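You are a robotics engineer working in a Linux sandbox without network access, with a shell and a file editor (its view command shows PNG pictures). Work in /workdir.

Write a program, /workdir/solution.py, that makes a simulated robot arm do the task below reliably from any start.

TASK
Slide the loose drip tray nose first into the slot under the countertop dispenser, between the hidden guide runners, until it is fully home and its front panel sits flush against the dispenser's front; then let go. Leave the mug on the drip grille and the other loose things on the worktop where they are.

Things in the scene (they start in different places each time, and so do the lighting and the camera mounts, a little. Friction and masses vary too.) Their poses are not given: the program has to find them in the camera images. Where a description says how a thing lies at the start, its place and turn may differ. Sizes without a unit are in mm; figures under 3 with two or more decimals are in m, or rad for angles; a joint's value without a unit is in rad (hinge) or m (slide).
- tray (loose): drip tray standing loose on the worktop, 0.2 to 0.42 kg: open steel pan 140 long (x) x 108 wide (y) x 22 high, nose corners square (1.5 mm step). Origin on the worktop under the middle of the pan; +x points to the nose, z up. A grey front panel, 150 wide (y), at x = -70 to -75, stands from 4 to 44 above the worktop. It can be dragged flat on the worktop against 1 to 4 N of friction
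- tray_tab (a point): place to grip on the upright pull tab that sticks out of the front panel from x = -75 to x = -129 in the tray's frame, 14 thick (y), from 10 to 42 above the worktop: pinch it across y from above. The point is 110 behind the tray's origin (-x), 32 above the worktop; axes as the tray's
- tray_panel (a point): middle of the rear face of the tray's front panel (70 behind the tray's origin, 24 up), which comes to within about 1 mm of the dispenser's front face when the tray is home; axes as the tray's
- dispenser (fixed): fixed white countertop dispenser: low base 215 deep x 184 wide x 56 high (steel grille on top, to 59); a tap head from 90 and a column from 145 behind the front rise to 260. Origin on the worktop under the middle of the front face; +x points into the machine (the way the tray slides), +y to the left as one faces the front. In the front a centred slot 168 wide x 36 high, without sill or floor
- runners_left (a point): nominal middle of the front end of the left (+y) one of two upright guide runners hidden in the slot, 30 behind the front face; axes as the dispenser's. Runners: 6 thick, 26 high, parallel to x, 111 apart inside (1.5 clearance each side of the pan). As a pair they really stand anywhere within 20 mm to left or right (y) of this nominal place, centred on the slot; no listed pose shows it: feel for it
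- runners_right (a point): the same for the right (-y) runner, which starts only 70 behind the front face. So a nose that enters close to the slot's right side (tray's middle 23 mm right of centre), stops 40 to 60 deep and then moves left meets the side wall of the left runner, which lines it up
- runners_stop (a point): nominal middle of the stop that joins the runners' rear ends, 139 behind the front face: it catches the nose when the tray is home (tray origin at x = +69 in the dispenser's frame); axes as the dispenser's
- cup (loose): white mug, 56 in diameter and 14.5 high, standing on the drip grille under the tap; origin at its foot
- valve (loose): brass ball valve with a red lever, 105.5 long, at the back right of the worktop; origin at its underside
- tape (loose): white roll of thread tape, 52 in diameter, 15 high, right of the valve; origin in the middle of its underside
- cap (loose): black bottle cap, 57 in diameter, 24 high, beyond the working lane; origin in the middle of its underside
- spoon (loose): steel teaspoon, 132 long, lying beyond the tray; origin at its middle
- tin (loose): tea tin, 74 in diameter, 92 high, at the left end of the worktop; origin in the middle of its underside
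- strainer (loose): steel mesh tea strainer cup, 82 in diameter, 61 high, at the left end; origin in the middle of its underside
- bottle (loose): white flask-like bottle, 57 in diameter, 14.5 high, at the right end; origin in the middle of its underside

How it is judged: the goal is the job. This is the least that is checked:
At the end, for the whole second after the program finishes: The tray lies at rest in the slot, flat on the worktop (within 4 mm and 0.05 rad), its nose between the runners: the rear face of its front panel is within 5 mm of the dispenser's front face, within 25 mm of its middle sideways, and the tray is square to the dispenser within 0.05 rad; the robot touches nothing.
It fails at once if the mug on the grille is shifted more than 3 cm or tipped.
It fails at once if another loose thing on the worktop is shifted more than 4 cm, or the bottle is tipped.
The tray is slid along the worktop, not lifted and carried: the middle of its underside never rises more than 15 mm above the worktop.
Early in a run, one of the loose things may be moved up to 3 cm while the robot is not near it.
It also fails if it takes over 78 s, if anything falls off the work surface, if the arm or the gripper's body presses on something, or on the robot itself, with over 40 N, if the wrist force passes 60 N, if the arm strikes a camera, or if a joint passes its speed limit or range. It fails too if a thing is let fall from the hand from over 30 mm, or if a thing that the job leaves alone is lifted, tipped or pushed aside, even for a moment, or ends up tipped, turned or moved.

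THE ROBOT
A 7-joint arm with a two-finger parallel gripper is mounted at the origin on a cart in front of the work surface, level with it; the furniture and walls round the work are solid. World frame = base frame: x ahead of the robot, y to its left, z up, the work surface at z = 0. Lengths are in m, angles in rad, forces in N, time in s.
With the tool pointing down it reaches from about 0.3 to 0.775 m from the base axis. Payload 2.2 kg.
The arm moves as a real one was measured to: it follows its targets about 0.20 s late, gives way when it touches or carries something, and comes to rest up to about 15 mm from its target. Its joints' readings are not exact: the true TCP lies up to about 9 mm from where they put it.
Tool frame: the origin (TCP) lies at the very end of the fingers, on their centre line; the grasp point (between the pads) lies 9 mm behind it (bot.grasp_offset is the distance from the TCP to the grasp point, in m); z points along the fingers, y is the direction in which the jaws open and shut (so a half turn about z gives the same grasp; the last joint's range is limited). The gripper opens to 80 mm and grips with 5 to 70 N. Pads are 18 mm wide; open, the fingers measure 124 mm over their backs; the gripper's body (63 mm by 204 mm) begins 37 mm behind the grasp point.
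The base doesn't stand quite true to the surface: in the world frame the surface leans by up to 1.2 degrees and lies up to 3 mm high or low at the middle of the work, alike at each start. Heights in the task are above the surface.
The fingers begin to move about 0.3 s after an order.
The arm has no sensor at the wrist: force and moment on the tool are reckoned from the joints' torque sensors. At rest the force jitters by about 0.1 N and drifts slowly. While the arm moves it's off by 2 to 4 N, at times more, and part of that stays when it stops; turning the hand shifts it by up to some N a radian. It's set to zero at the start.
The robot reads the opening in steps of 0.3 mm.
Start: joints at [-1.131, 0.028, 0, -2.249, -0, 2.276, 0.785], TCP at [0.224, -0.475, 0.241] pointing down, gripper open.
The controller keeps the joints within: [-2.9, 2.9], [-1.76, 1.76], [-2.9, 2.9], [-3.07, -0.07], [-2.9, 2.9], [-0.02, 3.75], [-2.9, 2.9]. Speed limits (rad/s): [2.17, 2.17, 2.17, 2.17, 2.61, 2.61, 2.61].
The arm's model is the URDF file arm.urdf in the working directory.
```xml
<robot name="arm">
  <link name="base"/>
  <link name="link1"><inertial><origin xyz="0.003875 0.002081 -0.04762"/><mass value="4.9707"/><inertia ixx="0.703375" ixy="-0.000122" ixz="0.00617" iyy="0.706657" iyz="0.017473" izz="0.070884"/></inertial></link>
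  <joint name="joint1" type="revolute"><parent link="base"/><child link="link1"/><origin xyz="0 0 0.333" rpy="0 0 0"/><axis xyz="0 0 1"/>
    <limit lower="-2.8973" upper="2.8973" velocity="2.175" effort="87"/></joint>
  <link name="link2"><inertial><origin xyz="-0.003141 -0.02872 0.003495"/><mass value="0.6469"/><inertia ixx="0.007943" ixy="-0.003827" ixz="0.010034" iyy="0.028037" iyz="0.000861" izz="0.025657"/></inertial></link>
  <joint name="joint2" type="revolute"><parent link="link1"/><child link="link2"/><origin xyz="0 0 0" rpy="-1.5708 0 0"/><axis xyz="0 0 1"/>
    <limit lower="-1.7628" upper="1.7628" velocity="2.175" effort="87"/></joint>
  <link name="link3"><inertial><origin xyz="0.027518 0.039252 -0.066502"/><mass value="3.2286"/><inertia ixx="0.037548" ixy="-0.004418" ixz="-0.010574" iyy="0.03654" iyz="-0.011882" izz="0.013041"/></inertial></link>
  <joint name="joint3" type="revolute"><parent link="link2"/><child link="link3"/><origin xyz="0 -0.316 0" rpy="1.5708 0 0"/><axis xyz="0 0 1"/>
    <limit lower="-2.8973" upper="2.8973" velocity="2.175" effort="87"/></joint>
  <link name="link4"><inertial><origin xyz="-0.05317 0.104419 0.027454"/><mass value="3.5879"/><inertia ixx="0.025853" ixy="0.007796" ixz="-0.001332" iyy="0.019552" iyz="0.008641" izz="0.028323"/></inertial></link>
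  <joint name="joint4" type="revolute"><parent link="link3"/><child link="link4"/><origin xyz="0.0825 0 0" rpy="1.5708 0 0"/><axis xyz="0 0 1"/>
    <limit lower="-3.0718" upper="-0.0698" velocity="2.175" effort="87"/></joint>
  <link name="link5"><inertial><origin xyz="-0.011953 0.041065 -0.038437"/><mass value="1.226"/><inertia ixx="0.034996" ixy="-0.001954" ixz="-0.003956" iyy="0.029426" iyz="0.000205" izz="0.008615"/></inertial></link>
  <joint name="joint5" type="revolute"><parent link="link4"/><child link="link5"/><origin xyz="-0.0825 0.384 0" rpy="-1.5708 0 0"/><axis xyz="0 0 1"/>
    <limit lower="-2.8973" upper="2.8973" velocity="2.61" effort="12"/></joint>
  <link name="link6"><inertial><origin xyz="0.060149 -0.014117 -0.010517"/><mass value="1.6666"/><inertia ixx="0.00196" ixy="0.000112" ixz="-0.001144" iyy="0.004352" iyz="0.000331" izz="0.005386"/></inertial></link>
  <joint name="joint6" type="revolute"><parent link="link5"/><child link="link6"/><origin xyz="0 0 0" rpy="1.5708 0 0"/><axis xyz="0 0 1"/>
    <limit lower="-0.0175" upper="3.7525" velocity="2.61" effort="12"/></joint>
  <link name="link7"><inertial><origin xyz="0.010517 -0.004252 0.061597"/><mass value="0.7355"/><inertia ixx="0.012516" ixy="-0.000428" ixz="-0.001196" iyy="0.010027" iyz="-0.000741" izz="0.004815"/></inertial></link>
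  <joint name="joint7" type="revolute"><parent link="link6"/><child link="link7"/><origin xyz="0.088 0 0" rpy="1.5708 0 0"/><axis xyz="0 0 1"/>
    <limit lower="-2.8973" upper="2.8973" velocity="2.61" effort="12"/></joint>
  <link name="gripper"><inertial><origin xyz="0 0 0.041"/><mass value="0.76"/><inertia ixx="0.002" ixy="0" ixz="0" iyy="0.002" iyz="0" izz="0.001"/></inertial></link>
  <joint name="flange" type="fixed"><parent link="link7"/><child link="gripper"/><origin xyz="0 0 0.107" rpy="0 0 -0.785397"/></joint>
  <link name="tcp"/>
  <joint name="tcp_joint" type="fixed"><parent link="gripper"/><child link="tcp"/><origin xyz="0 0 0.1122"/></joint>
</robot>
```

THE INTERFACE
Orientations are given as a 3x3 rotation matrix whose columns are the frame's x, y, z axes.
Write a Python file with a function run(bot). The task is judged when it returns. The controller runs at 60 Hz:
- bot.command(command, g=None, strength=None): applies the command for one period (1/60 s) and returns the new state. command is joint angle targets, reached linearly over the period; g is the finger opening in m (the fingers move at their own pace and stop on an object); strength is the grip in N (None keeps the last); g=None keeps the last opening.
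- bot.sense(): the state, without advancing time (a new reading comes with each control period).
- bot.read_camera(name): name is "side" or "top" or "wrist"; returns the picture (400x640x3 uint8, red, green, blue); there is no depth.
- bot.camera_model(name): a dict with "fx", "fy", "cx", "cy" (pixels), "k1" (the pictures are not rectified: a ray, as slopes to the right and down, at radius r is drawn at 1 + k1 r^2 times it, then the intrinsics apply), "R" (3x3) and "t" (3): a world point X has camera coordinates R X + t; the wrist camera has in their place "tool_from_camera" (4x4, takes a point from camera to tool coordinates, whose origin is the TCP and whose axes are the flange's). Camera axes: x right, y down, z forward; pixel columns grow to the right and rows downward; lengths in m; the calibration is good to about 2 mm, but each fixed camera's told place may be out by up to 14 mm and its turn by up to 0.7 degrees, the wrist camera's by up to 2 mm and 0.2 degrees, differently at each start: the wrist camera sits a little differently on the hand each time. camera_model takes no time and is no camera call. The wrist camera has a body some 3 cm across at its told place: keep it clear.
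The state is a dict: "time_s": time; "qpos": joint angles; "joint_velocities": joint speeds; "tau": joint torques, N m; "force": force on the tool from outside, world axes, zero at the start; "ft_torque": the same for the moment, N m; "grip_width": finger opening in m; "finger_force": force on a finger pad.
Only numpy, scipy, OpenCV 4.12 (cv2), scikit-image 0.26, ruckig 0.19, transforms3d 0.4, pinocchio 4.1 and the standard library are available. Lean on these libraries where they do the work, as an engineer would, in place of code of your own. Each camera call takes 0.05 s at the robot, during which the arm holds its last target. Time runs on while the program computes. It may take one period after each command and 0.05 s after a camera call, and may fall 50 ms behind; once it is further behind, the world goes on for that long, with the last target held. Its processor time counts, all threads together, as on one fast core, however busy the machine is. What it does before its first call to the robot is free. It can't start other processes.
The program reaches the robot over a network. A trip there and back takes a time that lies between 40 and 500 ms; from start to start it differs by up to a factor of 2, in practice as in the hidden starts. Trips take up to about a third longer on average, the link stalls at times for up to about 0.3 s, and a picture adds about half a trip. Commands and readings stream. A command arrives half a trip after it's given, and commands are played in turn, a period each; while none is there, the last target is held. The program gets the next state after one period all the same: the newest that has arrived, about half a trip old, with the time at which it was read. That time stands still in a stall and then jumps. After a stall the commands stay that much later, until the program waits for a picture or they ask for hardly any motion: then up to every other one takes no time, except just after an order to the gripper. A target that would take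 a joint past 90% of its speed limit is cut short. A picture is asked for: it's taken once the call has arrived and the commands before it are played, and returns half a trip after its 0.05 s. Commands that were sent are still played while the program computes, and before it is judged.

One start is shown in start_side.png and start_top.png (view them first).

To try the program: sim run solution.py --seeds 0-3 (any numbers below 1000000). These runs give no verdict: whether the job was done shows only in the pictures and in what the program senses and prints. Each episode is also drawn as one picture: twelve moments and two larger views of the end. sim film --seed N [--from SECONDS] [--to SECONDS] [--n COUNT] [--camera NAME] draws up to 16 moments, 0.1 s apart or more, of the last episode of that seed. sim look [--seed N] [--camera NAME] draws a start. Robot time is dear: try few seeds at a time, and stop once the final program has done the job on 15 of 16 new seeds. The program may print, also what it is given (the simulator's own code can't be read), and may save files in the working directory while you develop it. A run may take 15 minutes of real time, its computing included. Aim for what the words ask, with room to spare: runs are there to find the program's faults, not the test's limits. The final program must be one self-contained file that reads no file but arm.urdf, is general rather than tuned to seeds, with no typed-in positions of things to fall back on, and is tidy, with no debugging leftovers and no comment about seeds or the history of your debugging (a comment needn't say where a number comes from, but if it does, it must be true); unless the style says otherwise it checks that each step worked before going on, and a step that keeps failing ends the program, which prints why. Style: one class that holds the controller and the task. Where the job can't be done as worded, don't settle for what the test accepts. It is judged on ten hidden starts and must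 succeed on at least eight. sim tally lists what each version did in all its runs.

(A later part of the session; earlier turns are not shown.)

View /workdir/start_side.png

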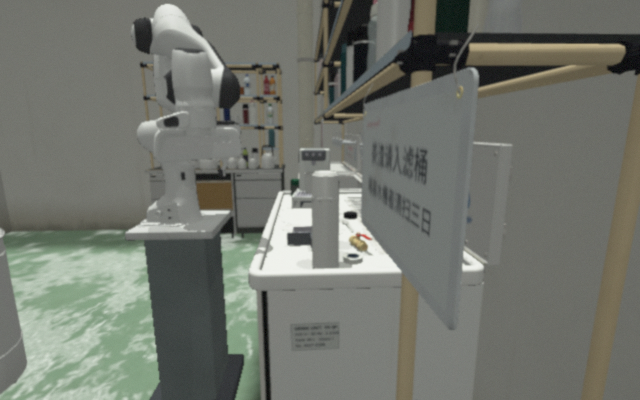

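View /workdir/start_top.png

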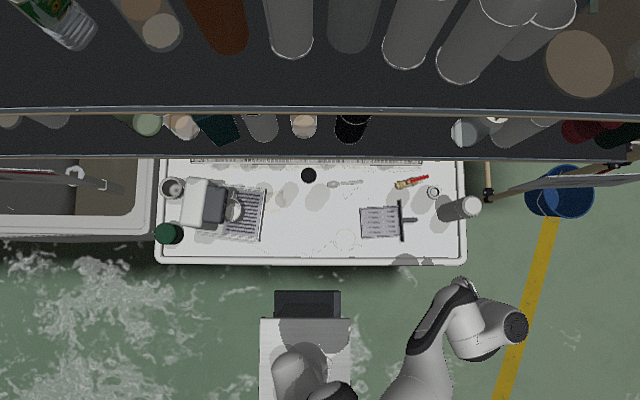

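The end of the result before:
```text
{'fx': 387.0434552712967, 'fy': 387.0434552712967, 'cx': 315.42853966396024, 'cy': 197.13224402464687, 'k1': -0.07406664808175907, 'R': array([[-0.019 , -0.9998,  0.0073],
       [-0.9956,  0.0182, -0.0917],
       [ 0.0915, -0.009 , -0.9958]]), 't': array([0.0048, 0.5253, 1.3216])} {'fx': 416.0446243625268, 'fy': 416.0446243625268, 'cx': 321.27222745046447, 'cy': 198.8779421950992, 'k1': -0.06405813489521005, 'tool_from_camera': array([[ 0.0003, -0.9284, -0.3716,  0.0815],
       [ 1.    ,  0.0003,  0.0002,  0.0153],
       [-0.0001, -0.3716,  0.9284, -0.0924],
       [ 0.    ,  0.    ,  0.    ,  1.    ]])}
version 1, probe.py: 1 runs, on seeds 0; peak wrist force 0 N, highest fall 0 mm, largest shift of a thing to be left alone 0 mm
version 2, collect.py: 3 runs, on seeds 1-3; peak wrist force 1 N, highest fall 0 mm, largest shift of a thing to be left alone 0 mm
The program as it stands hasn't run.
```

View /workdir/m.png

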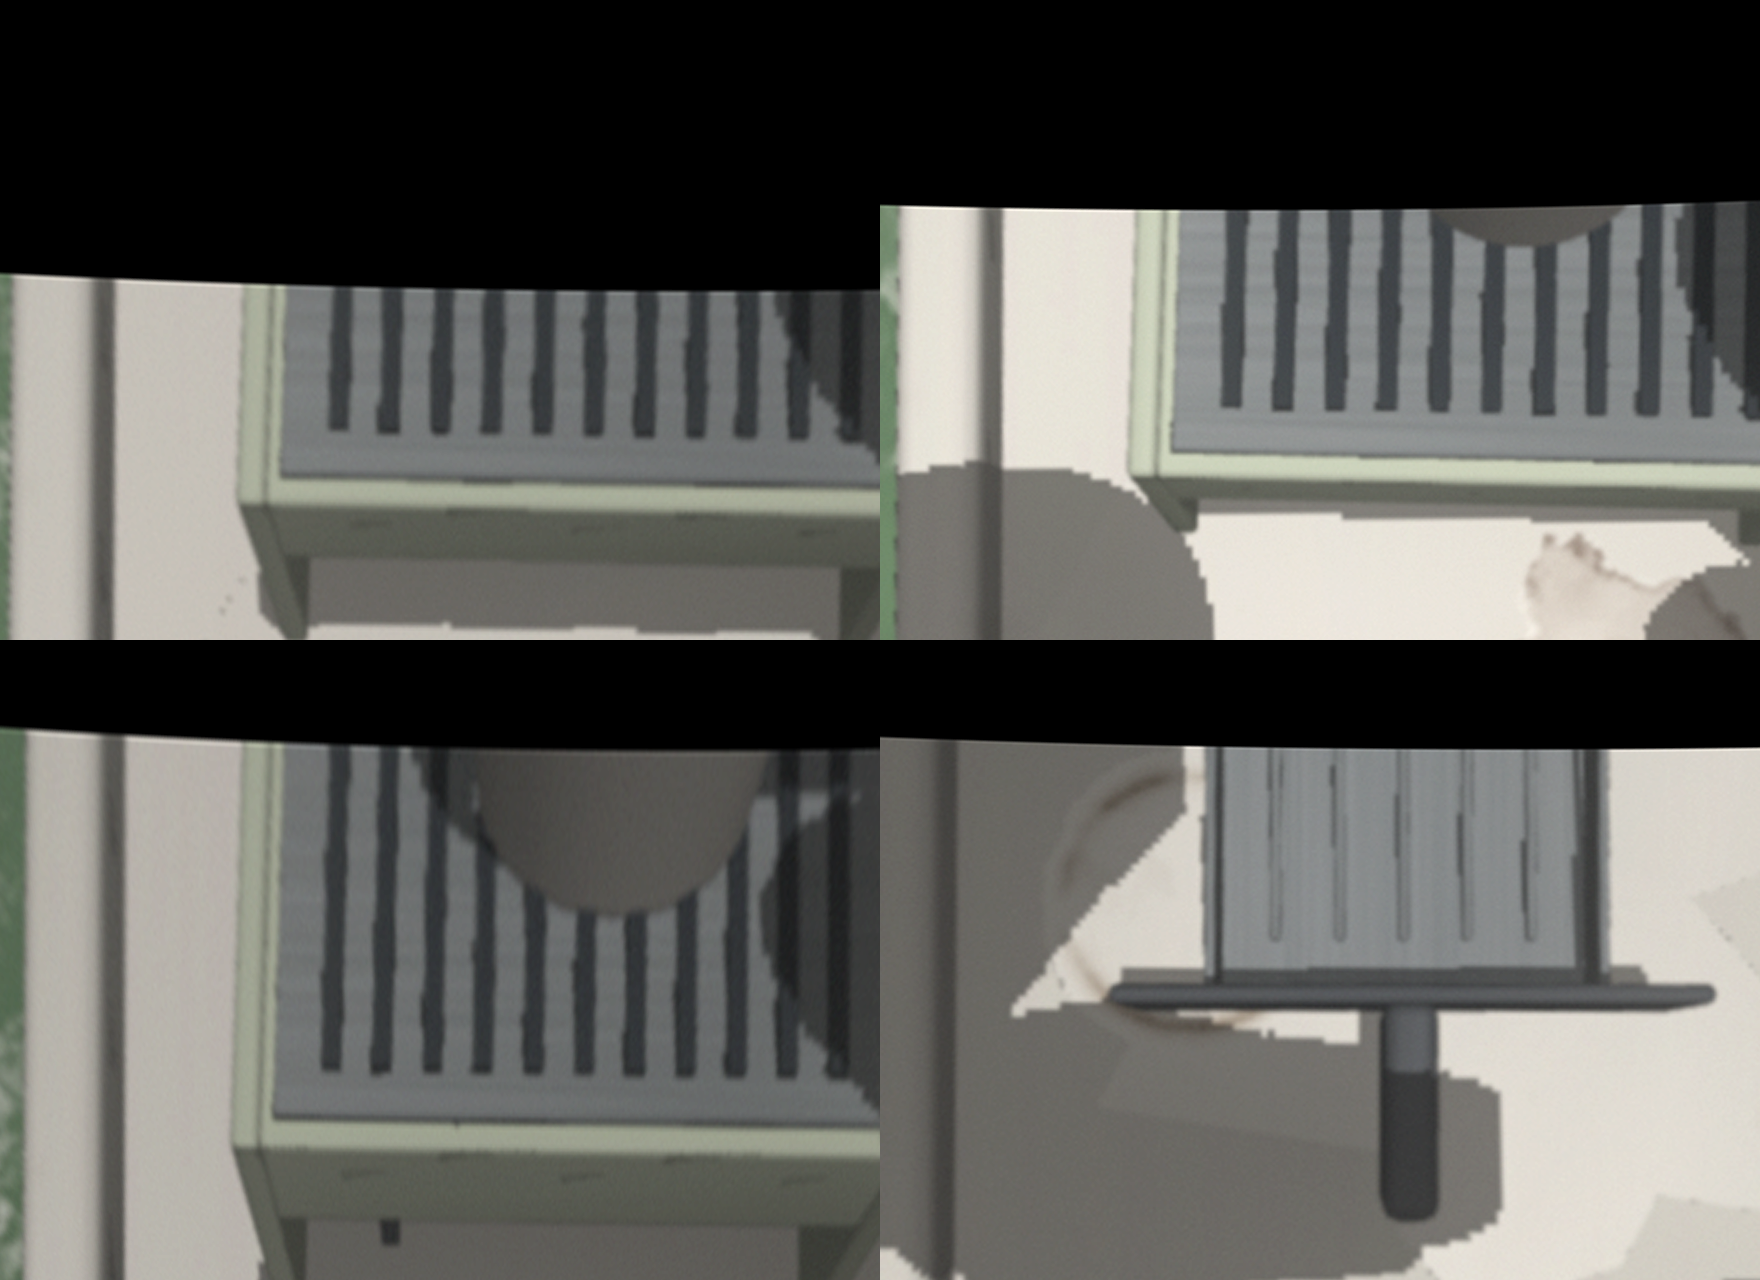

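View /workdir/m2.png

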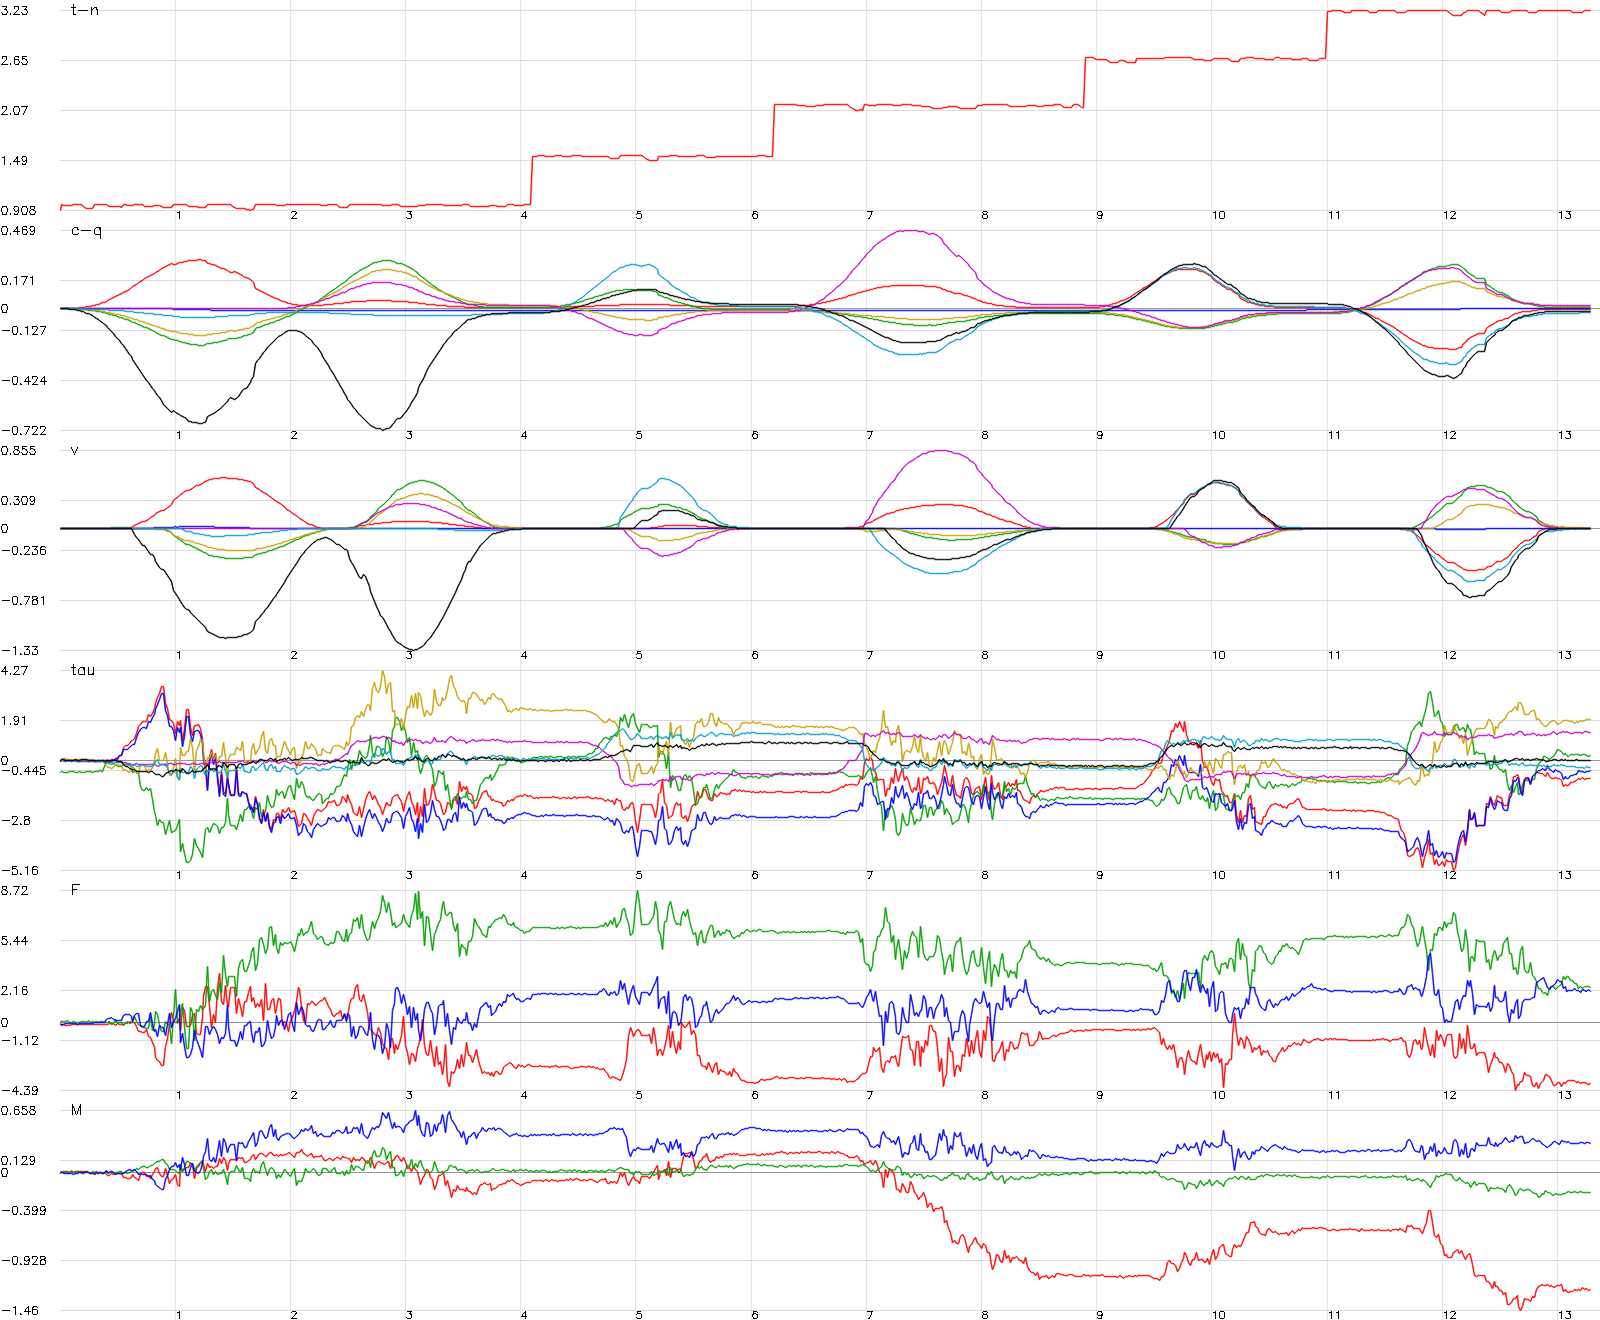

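```bash
cd /workdir && cat > v.py <<'E'
from u import *
from scipy.spatial.transform import Rotation as Rot
def edge(a,b,n,step=0.004):
    a,b=np.array(a)/1e3,np.array(b)/1e3;k=max(1,round(np.linalg.norm(b-a)/step))
    return np.c_[a+np.outer((np.arange(k)+.5)/k,b-a),np.tile(n,(k,1))]
X_,Y_=np.eye(3)[:2]
TRAY=np.vstack([edge((-75,s*10,43),(-75,s*73,43),-X_,.002) for s in(1,-1)]+[edge((-70,s*56,43),(-70,s*73,43),X_,.002) for s in(1,-1)]
 +[edge((-126,s*7,41),(-78,s*7,41),s*Y_,.002) for s in(1,-1)]+[edge((-129,-5,41),(-129,5,41),-X_,.002)]
 +[edge((-66,s*54,22),(66,s*54,22),s*Y_) for s in(1,-1)]+[edge((70,-50,22),(70,50,22),X_)]+[edge((-70,-50,43),(-70,50,43),X_)])
G=[]
for y in np.arange(-65,66,13):
    L=60 if abs(y)<45 else 100
    G+=[edge((19,y+s*2.5,59.5),(L,y+s*2.5,59.5),s*Y_,.006) for s in(1,-1)]+[edge((17,y-1.5,59.5),(17,y+1.5,59.5),-X_,.001)]
G+=[edge((6,-78,58),(6,78,58),-X_)]+[edge((8,s*80,59),(100,s*80,59),s*Y_) for s in(1,-1)]+[edge((0,-90,56),(0,90,56),X_)]
GRILLE=np.vstack(G)
def search(im,cam,T,model,c,half,yaws,res):
    z=np.median(model[:,2]); r=int(np.linalg.norm(model[:,:2],axis=1).max()/res)+2
    nx,ny=int(half[0]/res)+r,int(half[1]/res)+r
    gx,gy=np.meshgrid(np.arange(-nx,nx+1),np.arange(-ny,ny+1))
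    p=proj(cam,T,np.stack([c[0]+gx*res,c[1]+gy*res,0*gx+z],-1)).astype(np.float32)
    g=np.log(cv2.cvtColor(im,cv2.COLOR_RGB2GRAY).astype(np.float32)+10)
    R=cv2.remap(g,p[...,0],p[...,1],cv2.INTER_LINEAR,borderMode=cv2.BORDER_REPLICATE)
    d=np.dstack([cv2.Sobel(R,cv2.CV_32F,1,0),cv2.Sobel(R,cv2.CV_32F,0,1)])/8
    d/=np.linalg.norm(d,axis=2,keepdims=True)+0.06
    best=[]
    for y in yaws:
        Q=Rot.from_euler('z',y).as_matrix()[:2,:2]; t=np.zeros((2*r+1,2*r+1,2),np.float32)
        ij=np.rint(model[:,:2]@Q.T/res).astype(int)+r; np.add.at(t,(ij[:,1],ij[:,0]),model[:,3:5]@Q.T)
        s=cv2.matchTemplate(d,t,cv2.TM_CCORR)/len(model); _,m,_,l=cv2.minMaxLoc(s)
        best.append((m,c[0]+(l[0]+r-nx)*res,c[1]+(l[1]+r-ny)*res,y))
    return np.array(max(best))
if __name__=='__main__':
    import time
    o=pickle.load(open('d/c1.pkl','rb'));cam=o['top'];T=np.eye(4);T[:3,:3]=cam['R'];T[:3,3]=cam['t']
    out=[];A=[]
    for s in range(1,61):
        im=cv2.imread(f'pics/look_{s}.png')[:,:,::-1].copy();t0=time.process_time()
        v=cv2.resize(im[130:290,130:510,::-1],None,fx=1.25,fy=1.25,interpolation=cv2.INTER_CUBIC);rr=[]
        for m in(TRAY,GRILLE):
            r=search(im,cam,T,m,(.5,0),(.2,.45),np.pi/2+np.arange(-.8,.81,.04),.002);rr.append(r)
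            P=m[:,:3]@Rot.from_euler('z',r[3]).as_matrix().T+[r[1],r[2],0]
            for p in ((proj(cam,T,P)-130)*1.25)[::2]: v[int(p[1]),int(p[0])]=(0,0,255)
        g=cv2.GaussianBlur(im.max(2).astype(np.float32),(0,0),4)[165:215,270:350];l=cv2.minMaxLoc(g)[2];pc=np.array(l)+[270,165]
        from scipy.optimize import least_squares as ls
        cap=ls(lambda x:proj(cam,T,np.r_[x,.02])-pc,[.5,0]).x
        loc=Rot.from_euler('z',-r[3]).as_matrix()[:2,:2]@(cap-r[1:3])
        print(s,(rr[0]-[0,0,0,np.pi/2]).round(3),(rr[1]-[0,0,0,np.pi/2]).round(3),(loc*1e3).round(),round(time.process_time()-t0,2))
        cv2.putText(v,str(s),(2,14),0,.5,(0,255,255));out.append(v)
    for k in range(2):cv2.imwrite(f'm{k}.png',np.vstack([np.hstack(out[i:i+4]) for i in range(32*k,min(60,32*k+32),4)]))
E
python3 v.py
```

View /workdir/m0.png

```text
1 [ 0.756  0.456 -0.066  0.   ] [ 0.601  0.498  0.182 -0.04 ] [-171. -148.] 1.12
2 [ 0.599  0.482 -0.104  0.2  ] [ 0.56   0.49   0.152 -0.24 ] [-112. -159.] 0.99
3 [ 0.708  0.49  -0.16   0.44 ] [ 0.574  0.47   0.092 -0.12 ] [ -90. -156.] 0.97
4 [ 0.725  0.426 -0.224 -0.08 ] [ 0.573  0.442  0.126 -0.24 ] [-125. -171.] 1.0
5 [ 0.687  0.462 -0.196  0.16 ] [ 0.494  0.488  0.146 -0.2  ] [-141. -132.] 1.22
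6 [ 0.645  0.47  -0.196 -0.08 ] [ 0.5    0.484  0.192 -0.2  ] [-156. -150.] 1.13
7 [ 0.736  0.456 -0.11   0.2  ] [ 0.568  0.508  0.08  -0.2  ] [-64. -93.] 1.08
8 [ 0.665  0.444 -0.18  -0.08 ] [ 0.544  0.472  0.194 -0.08 ] [-217. -135.] 1.0
9 [ 0.68   0.468 -0.224 -0.2  ] [ 0.551  0.484  0.134 -0.12 ] [-128. -161.] 1.0
10 [ 0.627  0.49  -0.072  0.48 ] [ 0.511  0.472  0.118 -0.24 ] [ -87. -179.] 0.98
11 [ 0.673  0.42  -0.146  0.32 ] [ 0.549  0.46   0.068 -0.28 ] [ -70. -118.] 1.03
12 [ 0.709  0.478 -0.216  0.   ] [ 0.477  0.454  0.082 -0.28 ] [ -63. -173.] 1.02
13 [ 0.642  0.51  -0.21   0.24 ] [ 0.596  0.508  0.116 -0.2  ] [ -57. -135.] 1.25
14 [ 0.751  0.446 -0.126  0.   ] [ 0.646  0.45   0.182 -0.04 ] [-188. -165.] 1.13
15 [ 0.641  0.444 -0.036  0.28 ] [ 0.515  0.478  0.094 -0.28 ] [ -50. -145.] 1.13
16 [ 0.67  0.48 -0.3   0.28] [ 0.57   0.484  0.158 -0.2  ] [-155. -164.] 1.06
17 [ 0.693  0.484 -0.146 -0.16 ] [ 0.507  0.512 -0.02  -0.2  ] [ -62. -112.] 1.12
18 [ 0.678  0.512 -0.122 -0.12 ] [ 0.581  0.482  0.088 -0.28 ] [ -63. -144.] 1.14
19 [ 0.726  0.456 -0.29  -0.12 ] [ 0.536  0.466  0.17  -0.24 ] [-105. -161.] 1.1
20 [ 0.548  0.466 -0.28  -0.04 ] [ 0.571  0.458  0.1   -0.16 ] [ -64. -180.] 1.04
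21 [ 0.69   0.438 -0.17   0.08 ] [ 0.47   0.464  0.054 -0.32 ] [ -12. -140.] 0.98
22 [ 0.666  0.424 -0.216  0.32 ] [ 0.496  0.444  0.08  -0.16 ] [ -76. -174.] 0.99
23 [ 0.516  0.496 -0.122 -0.04 ] [ 0.51   0.492  0.042 -0.28 ] [ -28. -139.] 0.96
24 [ 0.643  0.502 -0.182  0.16 ] [ 0.58   0.47   0.168 -0.16 ] [-185. -186.] 0.98
25 [ 0.529  0.478 -0.088  0.12 ] [ 0.503  0.464  0.034 -0.24 ] [  37. -154.] 0.99
26 [ 0.675  0.49  -0.204 -0.28 ] [ 0.558  0.468  0.17  -0.12 ] [-193. -156.] 1.02
27 [ 0.712  0.482 -0.014  0.   ] [ 0.54   0.484  0.128 -0.24 ] [ -85. -155.] 1.04
28 [ 0.708  0.498 -0.16   0.08 ] [ 0.547  0.476  0.114 -0.28 ] [ -86. -169.] 1.0
29 [ 0.708  0.476 -0.216  0.   ] [ 0.568  0.44   0.108 -0.24 ] [ -82. -152.] 0.98
30 [ 0.672  0.5   -0.182  0.   ] [ 0.566  0.478  0.042 -0.16 ] [ -27. -150.] 0.97
31 [ 0.677  0.482 -0.294 -0.4  ] [ 0.456  0.48  -0.028 -0.16 ] [  63. -137.] 0.96
32 [ 0.658  0.504 -0.05  -0.08 ] [ 0.54   0.47   0.168 -0.2  ] [-119. -179.] 0.97
33 [ 0.677  0.424 -0.208  0.24 ] [ 0.543  0.438  0.038 -0.24 ] [ -56. -154.] 0.98
34 [ 0.673  0.476 -0.142  0.08 ] [ 0.482  0.46   0.048 -0.08 ] [  -6. -156.] 0.98
35 [ 0.656  0.47  -0.308 -0.28 ] [ 0.512  0.486  0.198 -0.08 ] [-183. -126.] 0.98
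36 [ 0.676  0.492 -0.132 -0.2  ] [ 0.514  0.46   0.088 -0.2  ] [ -94. -165.] 0.96
37 [ 0.734  0.446 -0.266 -0.08 ] [ 0.551  0.47   0.188 -0.12 ] [-184. -146.] 0.96
38 [ 0.675  0.444 -0.098 -0.04 ] [ 0.519  0.466 -0.01  -0.12 ] [   7. -134.] 0.97
39 [ 0.706  0.502 -0.24  -0.24 ] [ 0.53   0.488  0.062 -0.2  ] [ -44. -159.] 0.94
40 [ 0.705  0.46  -0.236  0.   ] [ 0.558  0.454  0.016 -0.32 ] [ -17. -173.] 0.97
41 [ 0.7    0.442 -0.12   0.08 ] [ 0.618  0.456  0.17  -0.08 ] [-166. -165.] 1.16
42 [ 0.623  0.466 -0.102  0.08 ] [ 0.524  0.456  0.134 -0.16 ] [-169. -151.] 1.05
43 [ 0.673  0.506 -0.314 -0.4  ] [ 0.51   0.488  0.088 -0.08 ] [-129. -126.] 0.98
44 [ 0.674  0.466 -0.246 -0.16 ] [ 0.536  0.486  0.13  -0.04 ] [-141. -127.] 1.06
45 [ 0.626  0.452 -0.266 -0.4  ] [ 0.534  0.432  0.124 -0.08 ] [ -92. -159.] 1.1
46 [ 0.709  0.46  -0.172  0.24 ] [ 0.535  0.482  0.05  -0.12 ] [ -72. -127.] 0.97
47 [ 0.712  0.484 -0.09   0.4  ] [ 0.571  0.466  0.032 -0.24 ] [  36. -156.] 0.98
48 [ 0.667  0.46  -0.196 -0.16 ] [ 0.513  0.458  0.154 -0.12 ] [-134. -127.] 1.09
49 [ 0.633  0.462 -0.2    0.04 ] [ 0.606  0.47   0.158 -0.16 ] [-158. -175.] 1.2
50 [ 0.644  0.418 -0.224  0.16 ] [ 0.519  0.476  0.146 -0.08 ] [-141. -132.] 1.03
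51 [ 0.678  0.464 -0.238  0.16 ] [ 0.54   0.502  0.024 -0.24 ] [-56. -99.] 0.98
52 [ 0.598  0.434 -0.262 -0.16 ] [ 0.606  0.478  0.096 -0.28 ] [ -59. -148.] 0.96
53 [ 0.693  0.444 -0.164  0.2  ] [ 0.58   0.466  0.118 -0.08 ] [-144. -142.] 1.11
54 [ 0.641  0.476 -0.276  0.   ] [ 0.514  0.46   0.176 -0.16 ] [-173. -148.] 0.95
55 [ 0.663  0.48  -0.286  0.24 ] [ 0.571  0.506  0.186 -0.2  ] [-186. -133.] 0.99
56 [ 0.601  0.488 -0.236  0.16 ] [ 0.531  0.458  0.108 -0.08 ] [ -87. -160.] 1.0
57 [ 0.712  0.484 -0.236  0.   ] [ 0.59   0.45   0.152 -0.2  ] [-141. -181.] 0.98
58 [ 0.634  0.498 -0.256 -0.08 ] [ 0.556  0.482  0.126 -0.24 ] [ -60. -144.] 0.98
59 [ 0.624  0.452 -0.132  0.04 ] [ 0.5    0.454  0.072 -0.16 ] [ -52. -163.] 0.99
60 [ 0.551  0.45  -0.064  0.12 ] [ 0.493  0.5    0.09  -0.04 ] [ -97. -136.] 1.29
```

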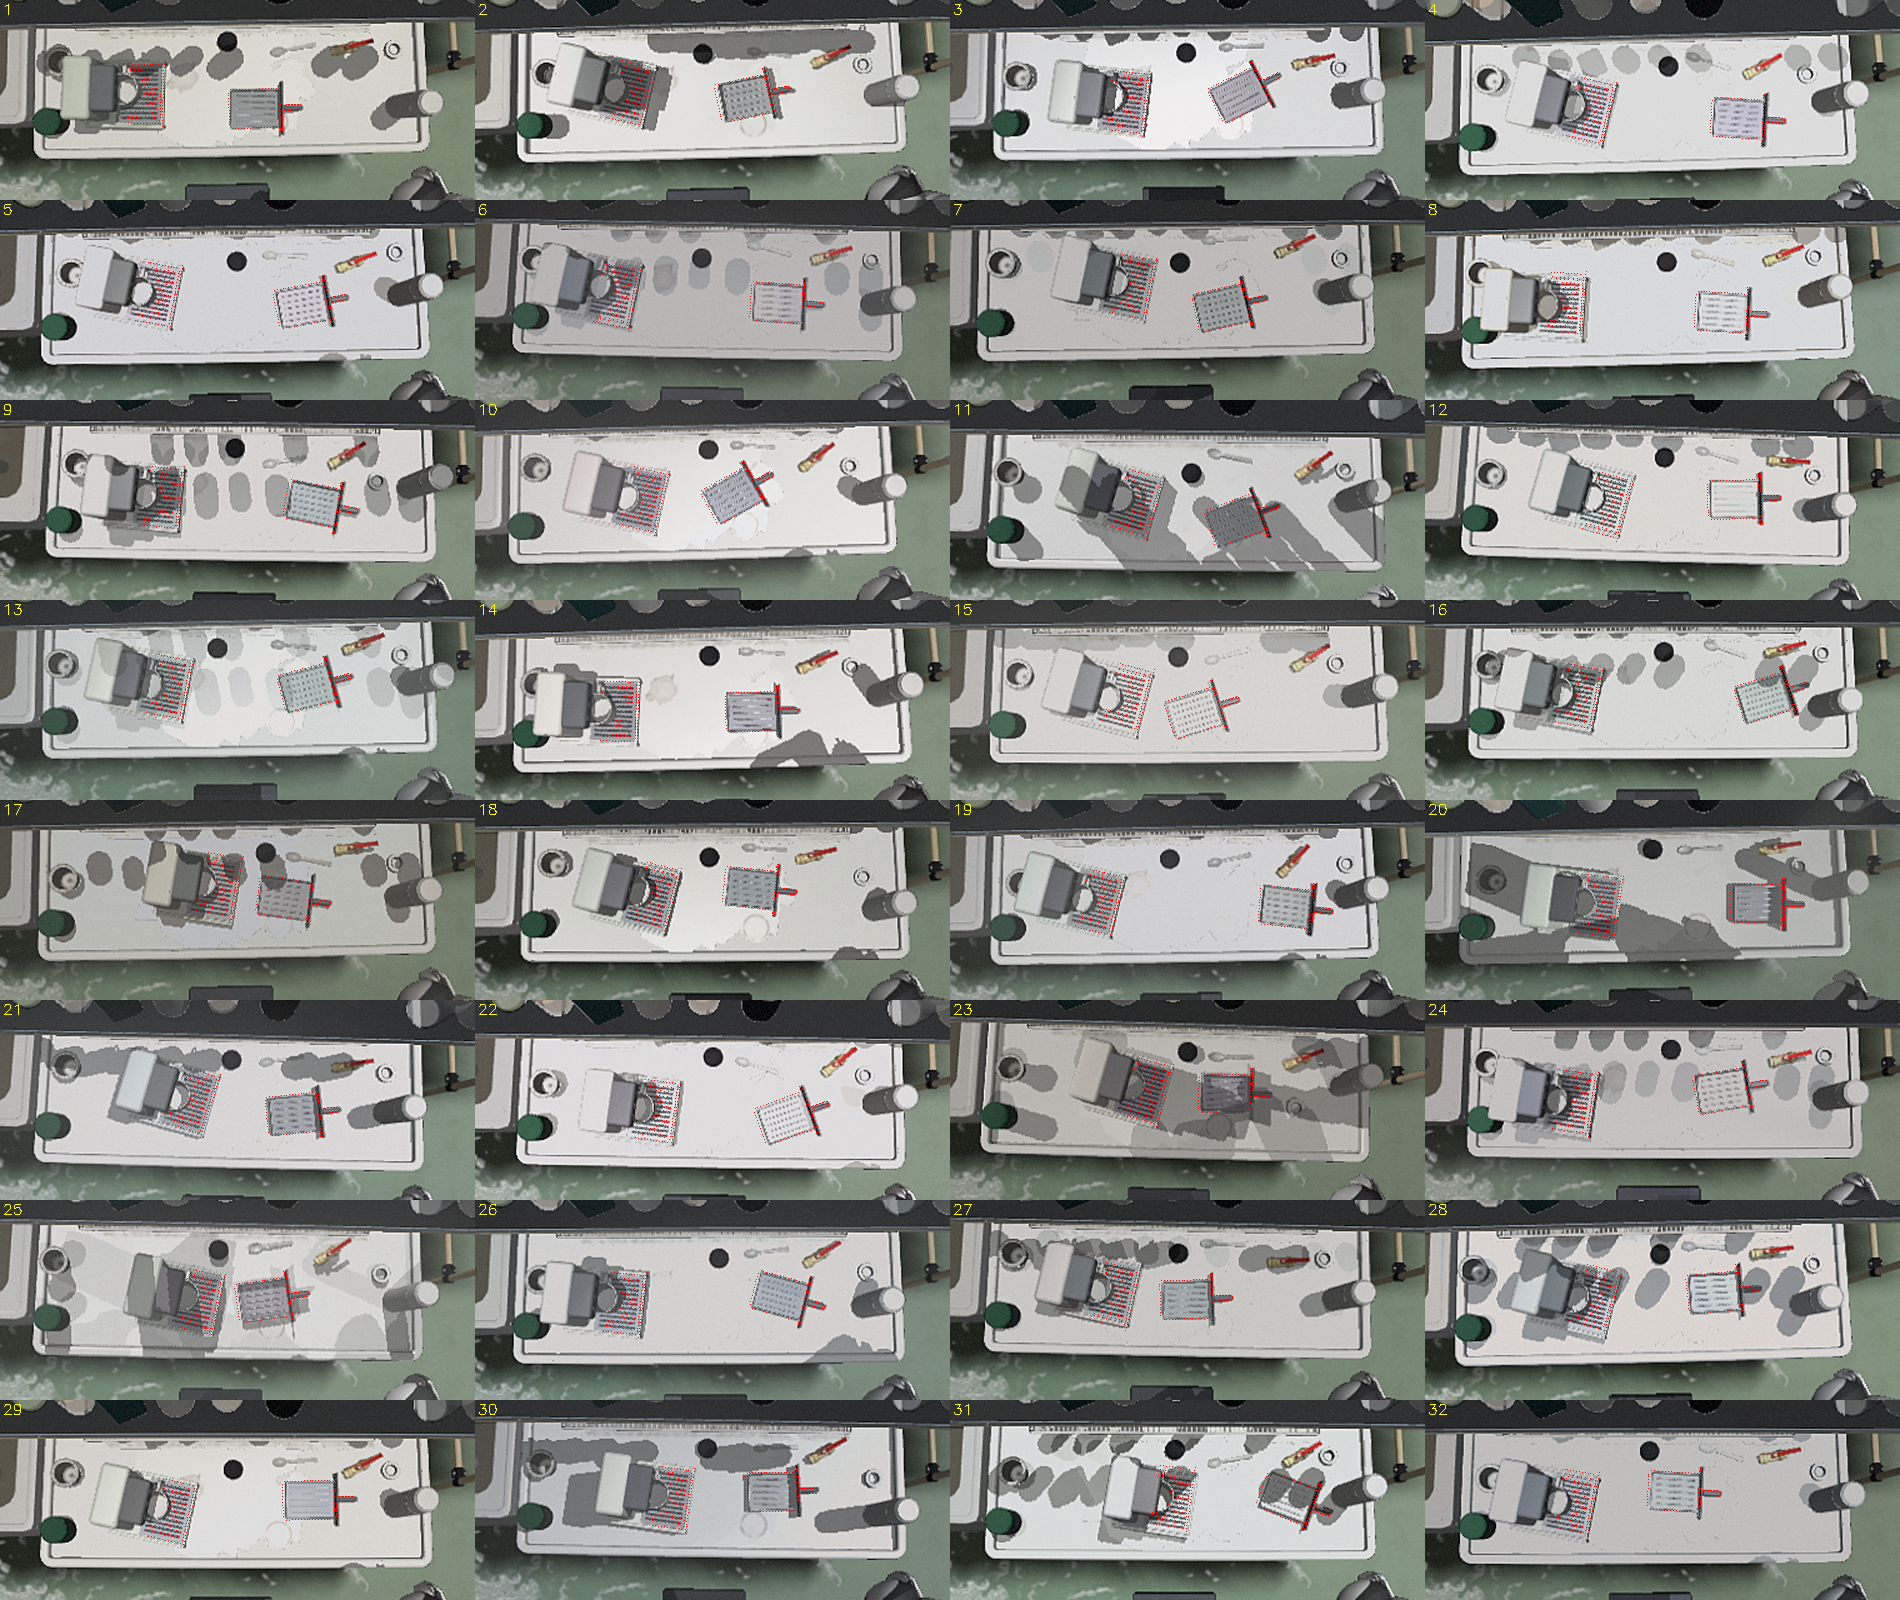

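```bash
cd /workdir && python3 -c "
import cv2,numpy as np
c=[]
for i in [16,19,31,35,43,55,45,37,54]:
    im=cv2.resize(cv2.imread(f'pics/look_{i}.png')[150:270,360:510],None,fx=4,fy=4,interpolation=cv2.INTER_CUBIC);cv2.putText(im,str(i),(2,20),0,.7,(0,255,255));c.append(im)
cv2.imwrite('m.png',np.vstack([np.hstack(c[i:i+3]) for i in range(0,9,3)]))
"
```

View /workdir/m.png

View /workdir/m1.png

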